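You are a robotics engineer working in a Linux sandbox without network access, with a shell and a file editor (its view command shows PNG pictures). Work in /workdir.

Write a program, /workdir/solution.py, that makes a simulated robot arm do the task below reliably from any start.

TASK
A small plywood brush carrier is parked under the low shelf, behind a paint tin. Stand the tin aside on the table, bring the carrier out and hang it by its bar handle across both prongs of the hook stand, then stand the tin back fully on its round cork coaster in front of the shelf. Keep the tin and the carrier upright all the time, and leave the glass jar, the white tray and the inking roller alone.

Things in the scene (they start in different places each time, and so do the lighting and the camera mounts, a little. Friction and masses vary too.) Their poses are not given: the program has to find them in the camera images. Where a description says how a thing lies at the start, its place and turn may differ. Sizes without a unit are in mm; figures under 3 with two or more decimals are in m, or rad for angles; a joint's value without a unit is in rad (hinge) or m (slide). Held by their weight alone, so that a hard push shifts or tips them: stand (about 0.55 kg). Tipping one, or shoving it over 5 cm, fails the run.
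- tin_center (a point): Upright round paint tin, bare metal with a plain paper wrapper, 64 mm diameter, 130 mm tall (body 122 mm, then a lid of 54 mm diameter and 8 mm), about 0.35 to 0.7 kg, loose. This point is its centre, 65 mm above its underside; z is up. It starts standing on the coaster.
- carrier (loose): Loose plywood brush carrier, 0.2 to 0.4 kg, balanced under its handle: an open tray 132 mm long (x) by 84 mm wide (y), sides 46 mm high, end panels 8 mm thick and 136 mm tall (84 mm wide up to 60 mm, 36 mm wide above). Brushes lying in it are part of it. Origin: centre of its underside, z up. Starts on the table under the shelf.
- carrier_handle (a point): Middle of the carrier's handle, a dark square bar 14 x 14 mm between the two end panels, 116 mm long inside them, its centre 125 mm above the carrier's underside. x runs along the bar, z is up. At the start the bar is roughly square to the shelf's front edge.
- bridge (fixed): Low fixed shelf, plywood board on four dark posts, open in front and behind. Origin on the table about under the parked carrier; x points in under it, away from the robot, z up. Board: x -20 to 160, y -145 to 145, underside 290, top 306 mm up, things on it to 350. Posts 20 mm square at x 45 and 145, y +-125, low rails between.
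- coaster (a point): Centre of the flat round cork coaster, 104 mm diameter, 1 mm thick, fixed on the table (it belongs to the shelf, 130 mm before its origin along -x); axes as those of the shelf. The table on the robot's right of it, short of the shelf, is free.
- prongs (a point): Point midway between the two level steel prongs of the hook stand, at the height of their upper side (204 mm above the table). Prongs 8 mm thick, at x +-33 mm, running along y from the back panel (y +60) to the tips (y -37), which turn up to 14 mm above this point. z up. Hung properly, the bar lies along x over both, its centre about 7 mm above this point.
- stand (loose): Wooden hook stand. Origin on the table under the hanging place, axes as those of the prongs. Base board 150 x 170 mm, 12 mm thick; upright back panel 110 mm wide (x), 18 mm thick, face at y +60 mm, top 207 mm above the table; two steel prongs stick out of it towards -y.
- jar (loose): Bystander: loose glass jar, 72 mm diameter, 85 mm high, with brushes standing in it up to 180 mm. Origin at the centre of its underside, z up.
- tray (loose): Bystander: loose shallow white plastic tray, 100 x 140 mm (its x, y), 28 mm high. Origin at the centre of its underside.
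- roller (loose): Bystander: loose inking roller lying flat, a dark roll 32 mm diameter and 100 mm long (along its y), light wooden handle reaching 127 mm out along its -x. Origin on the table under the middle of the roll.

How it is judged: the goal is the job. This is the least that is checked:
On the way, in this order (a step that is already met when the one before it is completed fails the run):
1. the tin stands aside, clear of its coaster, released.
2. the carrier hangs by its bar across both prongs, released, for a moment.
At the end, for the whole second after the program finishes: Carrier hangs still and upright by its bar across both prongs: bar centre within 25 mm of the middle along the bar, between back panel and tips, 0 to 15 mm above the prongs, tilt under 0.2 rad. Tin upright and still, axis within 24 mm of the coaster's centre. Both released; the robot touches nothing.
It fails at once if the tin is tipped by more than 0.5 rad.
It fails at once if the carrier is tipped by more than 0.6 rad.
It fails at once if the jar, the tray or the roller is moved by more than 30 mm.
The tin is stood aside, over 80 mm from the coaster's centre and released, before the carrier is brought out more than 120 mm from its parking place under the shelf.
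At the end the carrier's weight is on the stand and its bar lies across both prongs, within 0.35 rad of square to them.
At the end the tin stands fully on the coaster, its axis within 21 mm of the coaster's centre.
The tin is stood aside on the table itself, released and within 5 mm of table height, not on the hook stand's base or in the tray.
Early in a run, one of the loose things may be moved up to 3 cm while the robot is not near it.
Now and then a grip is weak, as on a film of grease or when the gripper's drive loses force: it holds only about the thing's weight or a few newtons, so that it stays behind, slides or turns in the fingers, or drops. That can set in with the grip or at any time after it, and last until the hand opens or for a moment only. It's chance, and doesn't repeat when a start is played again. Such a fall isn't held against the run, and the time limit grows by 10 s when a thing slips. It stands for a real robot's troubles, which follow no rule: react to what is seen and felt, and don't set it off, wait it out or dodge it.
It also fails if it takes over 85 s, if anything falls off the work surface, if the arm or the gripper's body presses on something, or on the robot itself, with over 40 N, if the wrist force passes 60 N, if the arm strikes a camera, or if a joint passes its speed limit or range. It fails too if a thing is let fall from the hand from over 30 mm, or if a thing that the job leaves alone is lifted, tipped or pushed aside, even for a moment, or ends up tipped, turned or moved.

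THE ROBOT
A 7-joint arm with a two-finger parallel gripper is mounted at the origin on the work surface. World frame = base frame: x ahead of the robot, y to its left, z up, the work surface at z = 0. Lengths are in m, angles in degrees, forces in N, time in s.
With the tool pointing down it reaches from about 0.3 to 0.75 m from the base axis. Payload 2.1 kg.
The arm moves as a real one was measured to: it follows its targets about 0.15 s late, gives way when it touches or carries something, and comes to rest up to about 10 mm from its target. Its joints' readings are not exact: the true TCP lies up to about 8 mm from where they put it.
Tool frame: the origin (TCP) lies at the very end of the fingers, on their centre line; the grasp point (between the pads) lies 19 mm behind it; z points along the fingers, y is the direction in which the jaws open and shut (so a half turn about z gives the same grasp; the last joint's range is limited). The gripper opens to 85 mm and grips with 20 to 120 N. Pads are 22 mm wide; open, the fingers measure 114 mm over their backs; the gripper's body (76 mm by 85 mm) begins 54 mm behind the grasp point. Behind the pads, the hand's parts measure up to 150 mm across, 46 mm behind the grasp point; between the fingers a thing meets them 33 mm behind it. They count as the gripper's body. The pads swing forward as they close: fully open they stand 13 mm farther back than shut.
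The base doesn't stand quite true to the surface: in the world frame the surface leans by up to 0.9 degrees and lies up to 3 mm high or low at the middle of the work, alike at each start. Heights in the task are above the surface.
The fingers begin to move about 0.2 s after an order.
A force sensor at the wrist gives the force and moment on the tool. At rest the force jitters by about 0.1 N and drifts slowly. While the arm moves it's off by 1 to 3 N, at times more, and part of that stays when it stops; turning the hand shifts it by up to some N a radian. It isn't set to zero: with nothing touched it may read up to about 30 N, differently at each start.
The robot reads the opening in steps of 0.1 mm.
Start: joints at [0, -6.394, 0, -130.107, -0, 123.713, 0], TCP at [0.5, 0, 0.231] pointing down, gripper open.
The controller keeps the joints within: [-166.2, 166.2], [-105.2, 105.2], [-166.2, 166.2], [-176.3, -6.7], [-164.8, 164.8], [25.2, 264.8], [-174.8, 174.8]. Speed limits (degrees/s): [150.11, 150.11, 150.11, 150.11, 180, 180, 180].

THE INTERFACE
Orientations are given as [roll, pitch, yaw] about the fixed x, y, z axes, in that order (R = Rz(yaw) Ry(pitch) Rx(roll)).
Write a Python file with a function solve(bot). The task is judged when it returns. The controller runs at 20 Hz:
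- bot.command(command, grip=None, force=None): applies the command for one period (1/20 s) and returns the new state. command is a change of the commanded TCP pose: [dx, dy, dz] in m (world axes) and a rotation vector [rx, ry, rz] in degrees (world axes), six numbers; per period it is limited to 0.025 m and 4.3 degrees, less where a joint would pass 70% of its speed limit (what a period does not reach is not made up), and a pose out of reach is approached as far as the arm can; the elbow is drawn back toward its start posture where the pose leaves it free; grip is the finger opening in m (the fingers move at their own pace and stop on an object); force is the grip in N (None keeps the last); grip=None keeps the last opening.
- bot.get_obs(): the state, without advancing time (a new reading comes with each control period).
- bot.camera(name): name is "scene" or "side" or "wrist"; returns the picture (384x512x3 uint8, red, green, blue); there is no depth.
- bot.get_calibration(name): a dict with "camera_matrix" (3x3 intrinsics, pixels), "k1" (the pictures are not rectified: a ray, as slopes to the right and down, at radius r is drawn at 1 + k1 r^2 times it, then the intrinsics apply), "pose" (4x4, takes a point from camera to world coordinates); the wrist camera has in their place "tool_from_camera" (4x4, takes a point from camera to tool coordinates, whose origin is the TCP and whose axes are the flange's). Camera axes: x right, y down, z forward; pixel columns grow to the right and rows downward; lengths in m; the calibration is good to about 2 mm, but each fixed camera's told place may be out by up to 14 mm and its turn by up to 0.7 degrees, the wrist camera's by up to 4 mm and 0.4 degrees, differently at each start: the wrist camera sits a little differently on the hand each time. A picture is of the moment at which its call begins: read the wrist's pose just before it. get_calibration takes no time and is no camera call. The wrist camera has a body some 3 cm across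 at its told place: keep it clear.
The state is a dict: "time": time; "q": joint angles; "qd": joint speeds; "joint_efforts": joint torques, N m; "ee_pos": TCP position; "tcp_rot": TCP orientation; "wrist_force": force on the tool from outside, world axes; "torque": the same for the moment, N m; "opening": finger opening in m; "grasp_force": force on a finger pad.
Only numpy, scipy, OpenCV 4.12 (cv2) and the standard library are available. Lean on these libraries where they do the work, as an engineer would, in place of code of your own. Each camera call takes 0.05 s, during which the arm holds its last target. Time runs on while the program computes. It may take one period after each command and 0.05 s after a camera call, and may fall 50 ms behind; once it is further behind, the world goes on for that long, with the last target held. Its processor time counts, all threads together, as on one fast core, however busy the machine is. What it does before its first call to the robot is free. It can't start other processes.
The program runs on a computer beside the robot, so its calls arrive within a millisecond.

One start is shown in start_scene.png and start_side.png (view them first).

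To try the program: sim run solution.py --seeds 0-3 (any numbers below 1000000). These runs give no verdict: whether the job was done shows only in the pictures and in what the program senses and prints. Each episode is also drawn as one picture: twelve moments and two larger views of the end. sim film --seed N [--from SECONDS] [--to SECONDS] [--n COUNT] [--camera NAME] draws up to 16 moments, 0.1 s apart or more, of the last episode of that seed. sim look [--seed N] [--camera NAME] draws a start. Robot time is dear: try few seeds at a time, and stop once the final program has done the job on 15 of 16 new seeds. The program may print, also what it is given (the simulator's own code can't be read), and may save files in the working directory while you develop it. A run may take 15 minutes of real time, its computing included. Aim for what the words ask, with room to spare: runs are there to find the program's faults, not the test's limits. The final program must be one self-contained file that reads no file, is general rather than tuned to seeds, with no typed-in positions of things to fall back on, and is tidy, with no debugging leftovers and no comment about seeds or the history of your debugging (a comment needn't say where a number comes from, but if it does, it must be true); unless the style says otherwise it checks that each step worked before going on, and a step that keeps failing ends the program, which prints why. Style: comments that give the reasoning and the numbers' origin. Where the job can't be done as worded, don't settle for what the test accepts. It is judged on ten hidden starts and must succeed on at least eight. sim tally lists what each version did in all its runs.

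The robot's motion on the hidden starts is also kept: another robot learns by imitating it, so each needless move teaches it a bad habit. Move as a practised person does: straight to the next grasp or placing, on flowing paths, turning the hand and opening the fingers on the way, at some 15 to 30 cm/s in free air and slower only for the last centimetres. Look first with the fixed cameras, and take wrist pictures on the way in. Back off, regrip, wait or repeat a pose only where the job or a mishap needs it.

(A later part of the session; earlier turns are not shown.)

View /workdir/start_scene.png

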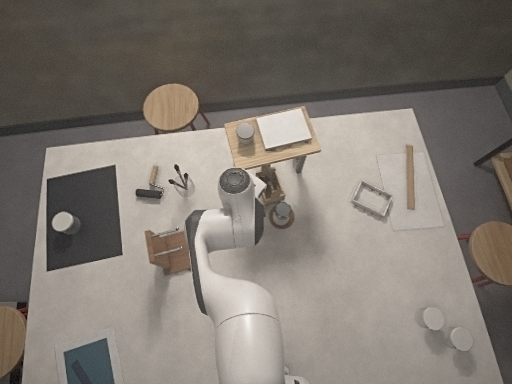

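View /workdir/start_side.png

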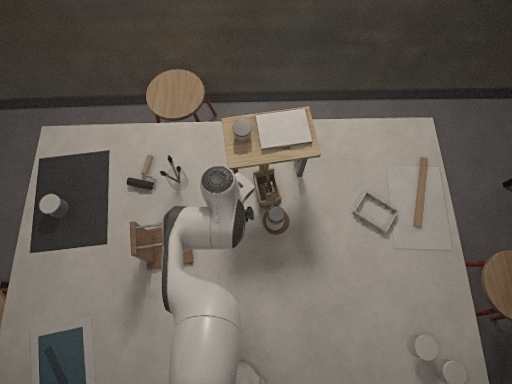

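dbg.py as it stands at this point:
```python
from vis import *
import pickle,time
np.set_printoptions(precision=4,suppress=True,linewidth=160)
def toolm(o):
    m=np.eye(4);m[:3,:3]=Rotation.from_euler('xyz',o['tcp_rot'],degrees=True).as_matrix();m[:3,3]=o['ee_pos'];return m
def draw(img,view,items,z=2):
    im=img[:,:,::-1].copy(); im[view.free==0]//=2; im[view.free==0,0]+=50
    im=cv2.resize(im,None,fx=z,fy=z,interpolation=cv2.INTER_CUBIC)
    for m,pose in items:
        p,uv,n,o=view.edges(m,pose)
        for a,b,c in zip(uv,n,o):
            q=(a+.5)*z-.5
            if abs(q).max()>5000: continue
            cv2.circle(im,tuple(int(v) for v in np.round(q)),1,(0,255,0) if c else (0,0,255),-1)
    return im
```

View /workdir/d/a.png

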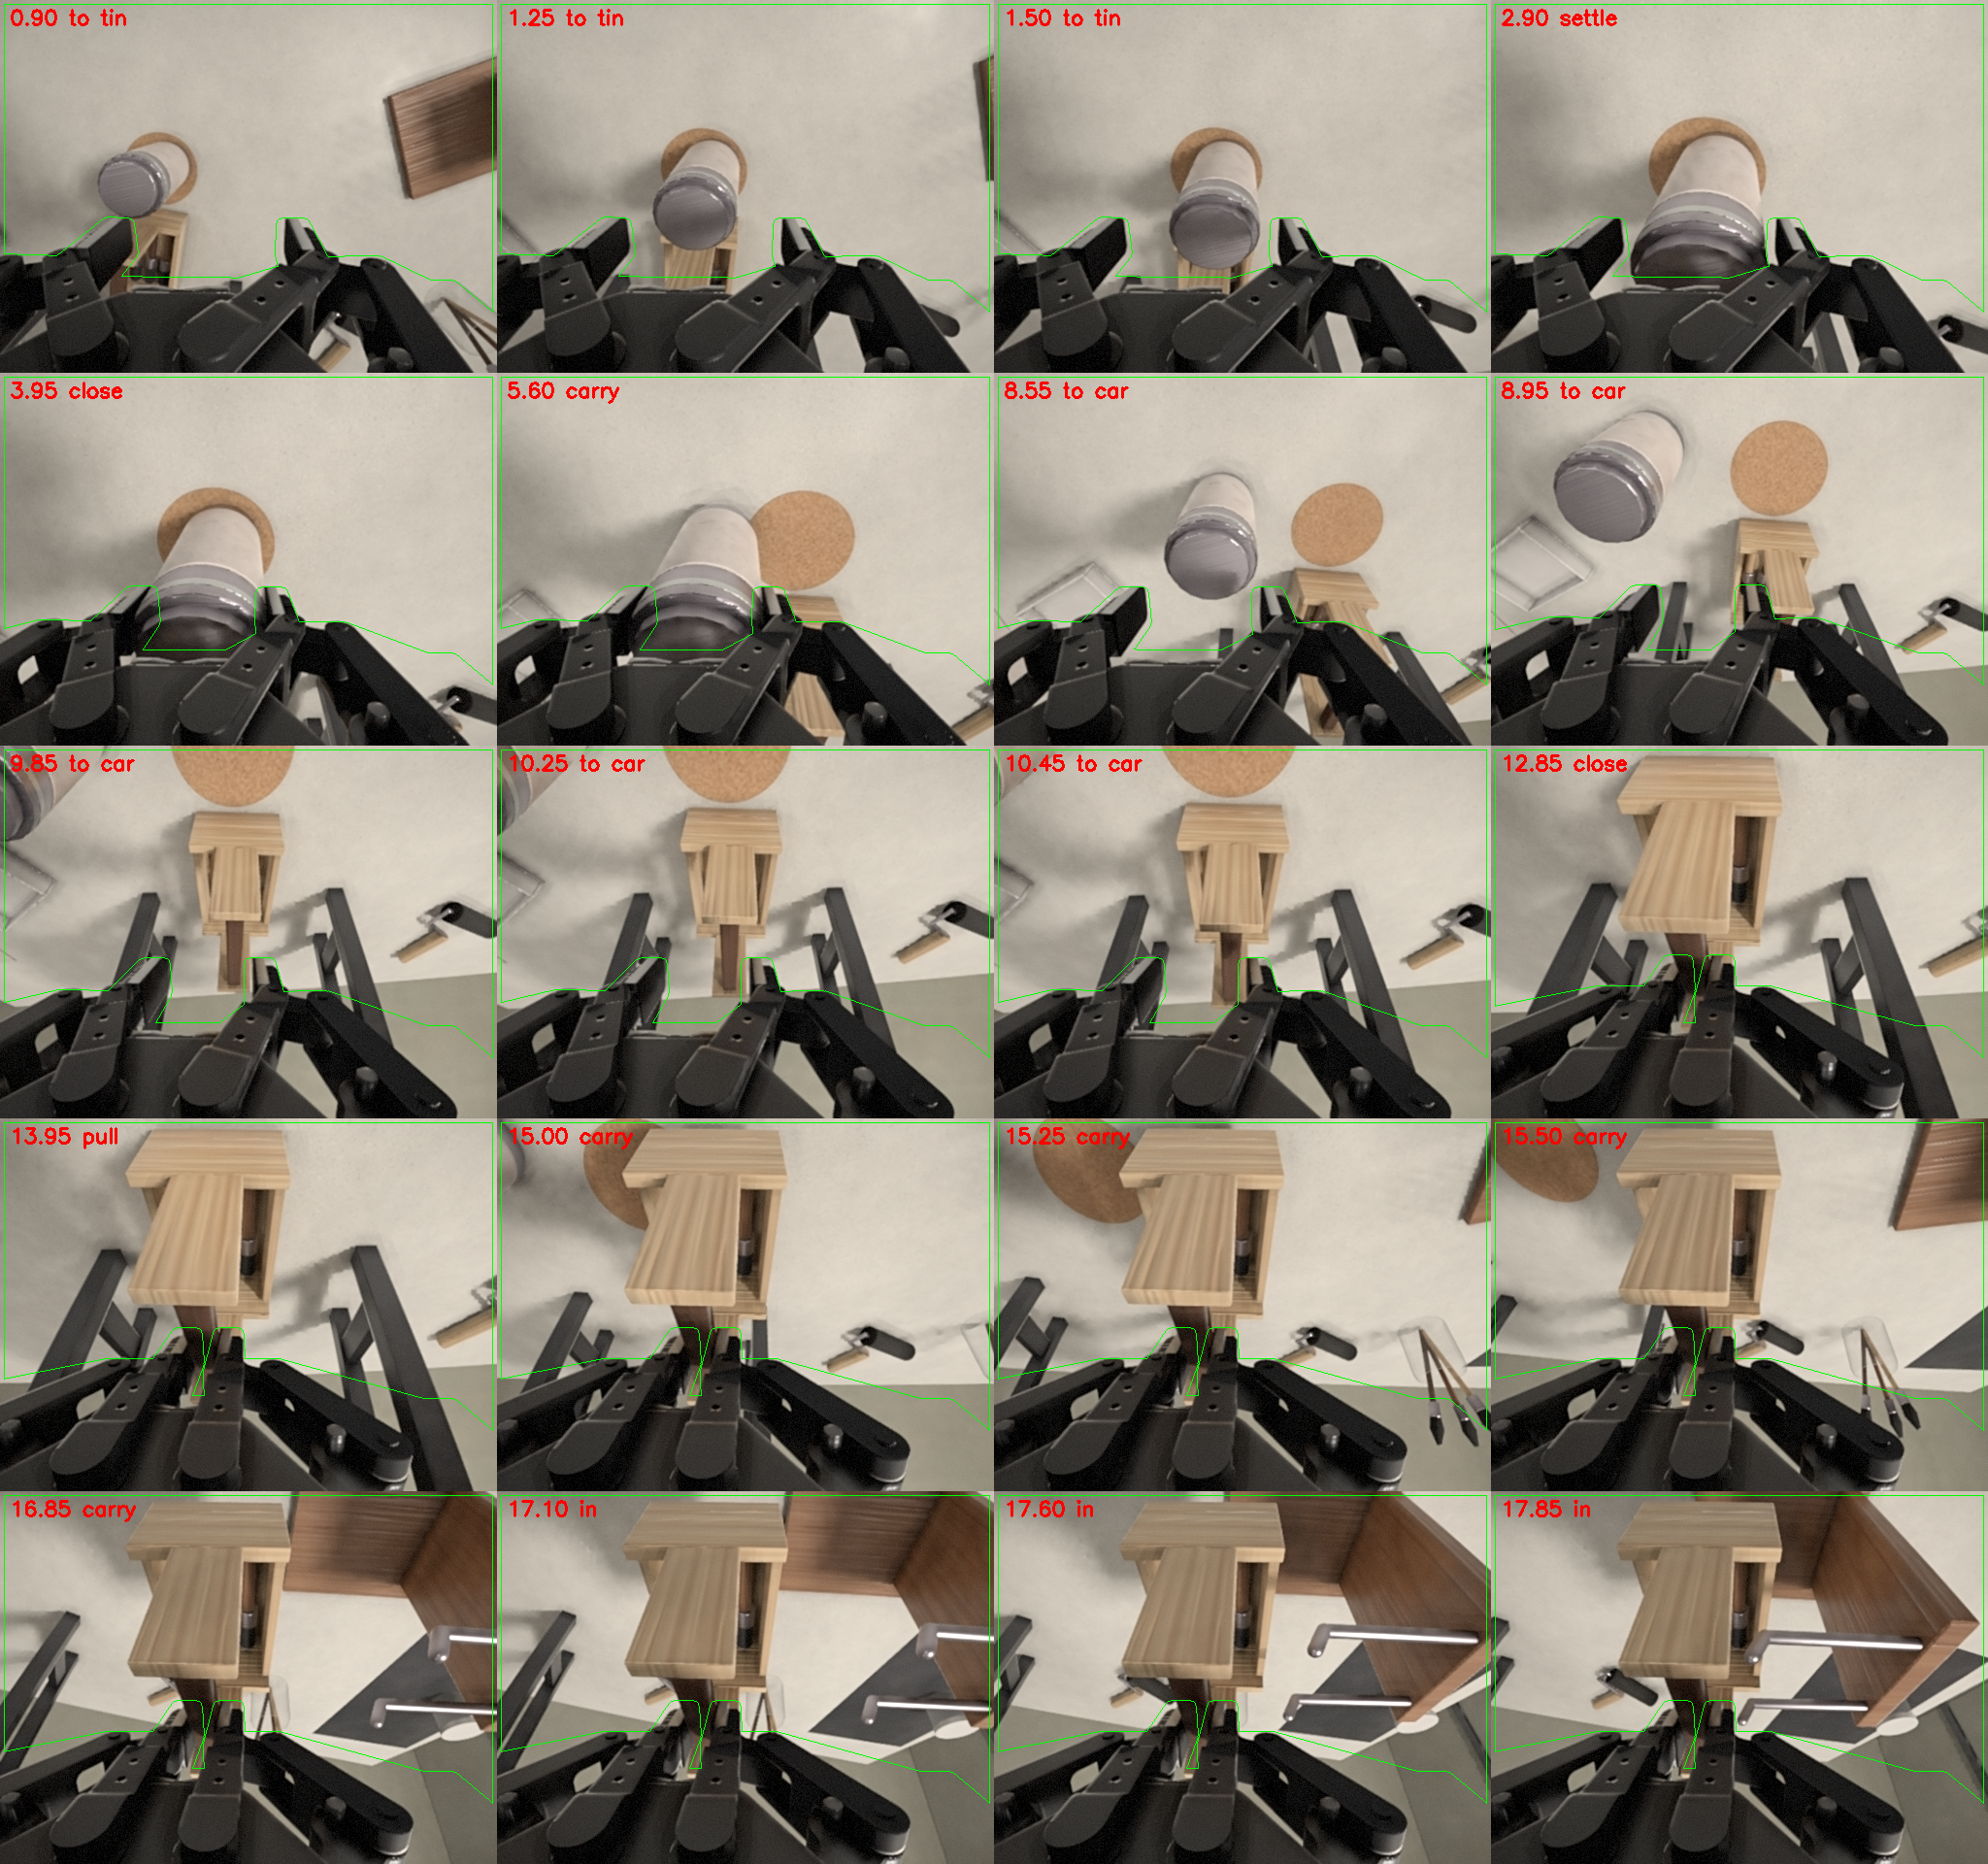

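```bash
cd /workdir; python3 - <<'E'
from dbg import *
np.set_printoptions(precision=0)
R=pickle.load(open('d/r1194550.pkl','rb'))
for o in R['log'][::6]: print('%5.2f %-7s'%(o['time'],o['tag']),o['q'],o['qd'],(o['ref'][3:]/DEG))
E
```

```text
 0.50 to tin  [  -0.   -6.    0. -130.    0.  124.   -0.] [-0. -0.  0.  0.  0. -0.  0.] [-0.  0.]
 0.85 to tin  [  -0.   -6.   -1. -132.   -0.  126.   -0.] [ -7.  -0.  -9. -21.  -0.  36.  -1.] [-3.  6.]
 1.20 to tin  [  -4.   -7.   -5. -143.    0.  144.   -3.] [-12.  -2. -12. -36.   0.  61. -11.] [-7. 14.]
 1.60 to tin  [  -6.   -5.   -7. -150.    1.  159.   -5.] [-0. 16.  0. -1.  6. 19. -5.] [-8. 15.]
 1.90 settle  [  -6.    1.   -6. -150.    4.  165.   -7.] [-0. 24.  3.  5. 11. 18. -8.] [-8. 15.]
 2.20 settle  [  -6.    5.   -5. -149.    5.  167.   -8.] [ 0.  1.  0.  2.  0. -0.  0.] [-8. 15.]
 2.50 settle  [  -6.    5.   -5. -148.    5.  167.   -8.] [-2.  0.  2.  1. -0.  0. -0.] [-8. 15.]
 2.80 settle  [  -7.    5.   -5. -148.    5.  167.   -8.] [-2. -0.  2.  1. -0.  0. -0.] [-8. 15.]
 3.15 close   [  -7.    5.   -4. -148.    5.  167.   -8.] [-1.  0.  1.  0. -0.  0. -0.] [-8. 15.]
 3.45 close   [  -8.    5.   -4. -148.    5.  167.   -8.] [-2.  0.  1.  0.  0.  0. -0.] [-8. 15.]
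 3.75 close   [  -8.    5.   -3. -148.    5.  167.   -8.] [-1. -0.  1.  0.  0.  0.  0.] [-8. 15.]
 4.10 lift    [  -9.    5.   -3. -148.    5.  167.   -8.] [-1.  0.  1. -0. -0.  0. -0.] [-8. 15.]
 4.40 lift    [  -9.    5.   -3. -148.    5.  167.   -8.] [ 0. -0.  0.  2.  0.  0. -0.] [-8. 15.]
 4.70 lift    [  -9.    4.   -3. -147.    5.  166.   -8.] [-1. -5.  0. -0. -0. -5.  0.] [-8. 15.]
 5.05 carry   [  -9.    4.   -3. -147.    5.  166.   -8.] [-1.  0.  0. -0. -0. -0.  0.] [-8. 15.]
 5.45 carry   [ -13.    4.   -3. -147.    7.  165.  -15.] [-19.  -0.  -8.  -0.  15.  -1. -39.] [-8. 15.]
 5.80 lower   [ -19.    4.   -6. -146.   13.  164.  -28.] [-14.   0.  -5.   5.  17.  -6. -35.] [-8. 15.]
 6.10 lower   [ -21.    4.   -6. -145.   17.  163.  -35.] [ 0.  6.  2.  1.  7. -0. -7.] [-8. 15.]
 6.40 lower   [ -22.    7.   -5. -145.   19.  163.  -36.] [-4.  3.  4.  3.  7.  5. -6.] [-8. 15.]
 6.70 lower   [ -23.    7.   -4. -145.   20.  164.  -37.] [-3.  0.  3. -0. -0.  0. -0.] [-8. 15.]
 7.00 lower   [ -24.    7.   -3. -145.   20.  164.  -37.] [-3.  0.  3.  0. -0.  0.  0.] [-8. 15.]
 7.35 open    [ -25.    7.   -2. -145.   20.  164.  -37.] [-2.  2.  2. -0.  0. -0. -0.] [-8. 15.]
 7.65 open    [ -25.    7.   -2. -145.   20.  164.  -37.] [-2. -0.  2.  0.  0.  0.  0.] [-8. 15.]
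 7.95 up      [ -26.    7.   -1. -145.   20.  164.  -37.] [-2. -0.  2.  0.  0.  0.  0.] [-8. 15.]
 8.25 to car  [ -26.    6.   -1. -144.   19.  164.  -37.] [ -3. -19.   0.   0. -12.  -9.   6.] [-8. 15.]
 8.65 to car  [ -27.   -5.   -0. -146.   16.  158.  -34.] [ 10. -12.   7.  -9.  12.   4.   2.] [-8. 23.]
 9.05 to car  [ -18.   -4.    3. -149.   35.  172.  -40.] [ 29.   9.   6.   0.  68.  41. -33.] [-10.  35.]
 9.35 to car  [ -11.   -1.    5. -146.   63.  181.  -59.] [  11.   12.   14.   24.  124.   20. -101.] [-12.  42.]
 9.65 to car  [ -10.    2.    8. -140.   86.  184.  -80.] [  0.   5.   0.   6.  13.   2. -14.] [-12.  42.]
10.05 to car  [ -10.    3.    8. -139.   89.  184.  -83.] [  1.   6.   0.  11.  40.   0. -39.] [-12.  42.]
10.45 to car  [  -6.   10.    2. -130.  108.  184. -103.] [ 23.  23. -27.  23.  34.   0. -33.] [-12.  42.]
10.80 settle  [   2.   17.   -7. -124.  114.  182. -107.] [ 22.  19. -25.  14.   4.  -8.   0.] [-12.  42.]
11.10 settle  [   8.   20.  -13. -122.  114.  181. -107.] [ 15.   2. -15.   1.  -0.  -2.   2.] [-12.  42.]
11.40 settle  [  11.   21.  -16. -122.  114.  180. -106.] [10.  0. -7.  0.  0. -1.  7.] [-12.  42.]
11.70 settle  [  14.   21.  -18. -121.  113.  180. -103.] [ 9.  4. -6.  2. -6. -0. 11.] [-12.  42.]
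12.05 close   [  17.   22.  -20. -121.  112.  180. -100.] [ 5.  1. -6. -0. -1. -2.  3.] [-12.  42.]
12.35 close   [  18.   22.  -22. -121.  111.  179. -100.] [ 5.  1. -5.  0. -0. -1.  3.] [-12.  42.]
12.65 close   [  20.   23.  -23. -121.  111.  179.  -99.] [ 4.  1. -4. -0. -1. -1.  2.] [-12.  42.]
13.00 lift    [  21.   23.  -25. -121.  111.  179.  -98.] [ 2.  1. -2. -0. -0. -0.  1.] [-12.  42.]
13.30 lift    [  21.   23.  -25. -121.  108.  178.  -95.] [  0.   0.   0.  -1. -27.  -0.  24.] [-12.  42.]
13.60 lift    [  21.   23.  -25. -121.  103.  178.  -90.] [-0. -1. -0. -2. -2.  0.  2.] [-12.  42.]
13.95 pull    [  21.   23.  -25. -122.  103.  178.  -90.] [-0. -1.  0. -1. -0.  0. -0.] [-12.  42.]
14.35 carry   [  25.   18.  -29. -127.  117.  179. -104.] [ 23. -22. -24. -23.  50.   0. -55.] [-12.  42.]
14.70 carry   [  38.   10.  -41. -135.  135.  180. -126.] [ 38. -23. -25. -11.  36.   7. -49.] [-7. 42.]
15.10 carry   [  48.    2.  -43. -136.  147.  185. -142.] [  1. -15.  15.   0.  32.  11. -41.] [ 2. 42.]
15.45 carry   [  48.   -2.  -35. -136.  148.  189. -145.] [ 23. -10.  -1.   0. -16.   9.  10.] [10. 42.]
15.80 carry   [  65.   -5.  -43. -135.  141.  193. -139.] [ 68.  -9. -41.   7. -16.  13.  12.] [18. 42.]
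16.10 carry   [  84.   -8.  -55. -134.  134.  197. -133.] [ 44.  -7. -29.  -0. -29.  10.  27.] [20. 42.]
16.40 carry   [  91.  -10.  -60. -135.  126.  198. -125.] [ 10.  -8.  -4.  -7. -25.   6.  26.] [20. 42.]
16.70 carry   [  94.  -13.  -60. -136.  120.  201. -118.] [ 10.  -8.  -0.  -3. -15.  10.  18.] [20. 42.]
17.05 in      [  96.  -15.  -60. -137.  116.  204. -114.] [ 3. -5. -1. -2. -6.  3.  5.] [20. 42.]
17.45 in      [  99.  -16.  -59. -138.  115.  204. -110.] [13.  0.  6. -1. -2.  4. 18.] [20. 42.]
17.80 in      [ 103.  -14.  -57. -138.  115.  205. -104.] [11. 11.  3.  1. -0.  0. 15.] [20. 42.]
18.20 lower   [ 108.   -8.  -57. -135.  119.  205. -101.] [ 9. 17.  3. 11. 19. -0.  0.] [19. 42.]
18.50 lower   [ 109.   -3.  -55. -132.  124.  205. -101.] [-3. 15. 10.  6. 10. -0. -0.] [19. 42.]
18.80 lower   [ 104.   -0.  -50. -132.  125.  205. -101.] [-20.   6.  18.  -1.  -0.  -3.   6.] [19. 42.]
19.10 lower   [  99.    1.  -45. -133.  123.  204.  -97.] [-17.   4.  19.  -6. -16.  -5.  21.] [19. 42.]
19.40 lower   [  94.    2.  -39. -134.  117.  203.  -90.] [-15.  -0.  17.  -4. -16.  -0.  18.] [19. 42.]
19.70 lower   [  89.    2.  -34. -135.  115.  203.  -88.] [-16.   0.  16.   0.  -2.   0.   2.] [19. 42.]
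20.05 open    [  84.    2.  -29. -135.  114.  203.  -87.] [-10.   0.  10.  -0.  -1.   0.   1.] [19. 42.]
20.35 open    [  81.    2.  -26. -135.  114.  203.  -87.] [-12.   1.  12.  -2.  -1.   0.   2.] [19. 42.]
20.65 open    [  77.    2.  -22. -135.  114.  203.  -86.] [-11.  -0.  10.  -0.  -1.   0.   1.] [19. 42.]
21.00 up      [  74.    2.  -19. -135.  114.  203.  -86.] [-6. -1.  8.  0.  1.  1. -0.] [19. 42.]
21.35 to tin  [  74.   -4.  -16. -135.  121.  209.  -94.] [  0. -27.   5.   0.  27.  21. -31.] [19. 42.]
21.75 to tin  [  73.  -11.  -20. -138.  127.  213. -103.] [ -3. -13. -26. -14.   8.   0. -22.] [15. 38.]
22.10 to tin  [  73.  -16.  -29. -142.  129.  213. -111.] [  0. -15. -27.  -7.   4.   6. -23.] [12. 34.]
22.50 to tin  [  73.  -22.  -42. -143.  130.  215. -121.] [ -0. -13. -35.  -0.  -0.   3. -25.] [ 7. 30.]
22.85 to tin  [  74.  -26.  -54. -143.  130.  218. -129.] [  7. -12. -37.   8.  -3.  12. -23.] [ 4. 26.]
23.25 to tin  [  78.  -31.  -70. -138.  127.  222. -138.] [ 10. -14. -37.  16.  -7.  11. -20.] [-1. 22.]
23.60 to tin  [  82.  -37.  -82. -131.  124.  228. -144.] [ 14. -18. -32.  24. -10.  19. -16.] [-5. 18.]
23.95 to tin  [  87.  -44.  -92. -121.  121.  234. -150.] [ 14. -24. -24.  33. -10.  19. -17.] [-8. 15.]
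24.35 to tin  [  92.  -52.  -98. -116.  117.  237. -152.] [ 13. -12. -10.   1. -12.  -0.   4.] [-8. 15.]
24.65 settle  [  95.  -55. -101. -115.  112.  237. -149.] [  9. -11.  -9.   2. -13.  -0.   7.] [-8. 15.]
24.95 settle  [  96.  -57. -102. -115.  110.  237. -148.] [ 0. -1.  0.  1. -2.  0.  1.] [-8. 15.]
25.25 settle  [  96.  -57. -102. -115.  109.  237. -148.] [ 1. -2. -0.  0. -4. -0.  1.] [-8. 15.]
25.55 settle  [  97.  -58. -102. -114.  108.  237. -148.] [ 1. -4. -0.  1. -3.  0.  1.] [-8. 15.]
25.90 close   [  97.  -59. -102. -114.  107.  237. -147.] [ 0. -1. -0.  0. -1.  1.  0.] [-8. 15.]
26.20 close   [  97.  -60. -102. -114.  107.  237. -147.] [ 0. -2.  1.  1. -1.  2. -0.] [-8. 15.]
26.50 close   [  97.  -60. -102. -114.  107.  238. -147.] [ 0. -1.  0. -0. -1.  1.  0.] [-8. 15.]
26.85 lift    [  97.  -60. -102. -114.  107.  238. -147.] [ 0. -1.  0. -0. -1.  1.  0.] [-8. 15.]
27.15 lift    [  97.  -60. -101. -114.  107.  239. -147.] [ 0.  0.  8.  3.  0. 10. -0.] [-8. 15.]
27.45 lift    [  97.  -60.  -99. -113.  107.  241. -147.] [-1. -0. -0. -0.  0. -0.  0.] [-8. 15.]
27.80 carry   [  97.  -60.  -99. -113.  107.  241. -147.] [-0. -0.  0. -0. -0. -0. -0.] [-8. 15.]
28.20 carry   [ 101.  -61.  -98. -114.  107.  241. -141.] [25.  0.  1. -3. -0.  0. 27.] [-8. 15.]
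28.50 lower   [ 109.  -61.  -98. -115.  107.  241. -133.] [21. -0. -0. -0. -0.  2. 21.] [-8. 15.]
28.80 lower   [ 112.  -61.  -99. -115.  106.  241. -130.] [ 0. -0. -8.  0. -3. -0.  1.] [-8. 15.]
29.10 lower   [ 112.  -61. -101. -115.  105.  241. -130.] [ 2.  0. -0.  0. -3. -0.  3.] [-8. 15.]
29.40 lower   [ 113.  -61. -101. -115.  104.  241. -129.] [ 0.  0.  0.  0. -0. -0.  0.] [-8. 15.]
29.70 lower   [ 113.  -61. -101. -115.  104.  241. -129.] [ 0. -0. -0. -0. -0. -0.  0.] [-8. 15.]
30.05 open    [ 113.  -61. -101. -115.  104.  241. -129.] [ 0.  0. -2. -0. -0. -1. -0.] [-8. 15.]
30.35 open    [ 113.  -61. -101. -115.  104.  241. -129.] [ 0.  0.  0. -0. -0.  0. -0.] [-8. 15.]
30.65 up      [ 113.  -61. -101. -115.  104.  241. -129.] [ 0.  0. -0.  0. -0. -0.  0.] [-8. 15.]
30.95 up      [ 112.  -60.  -98. -115.  105.  243. -129.] [-11.   7.  25.  -1.  13.  18.  -0.] [-8. 15.]
31.25 up      [ 108.  -57.  -92. -116.  109.  246. -130.] [-7.  7.  5. -4.  6.  0. -2.] [-8. 15.]
```

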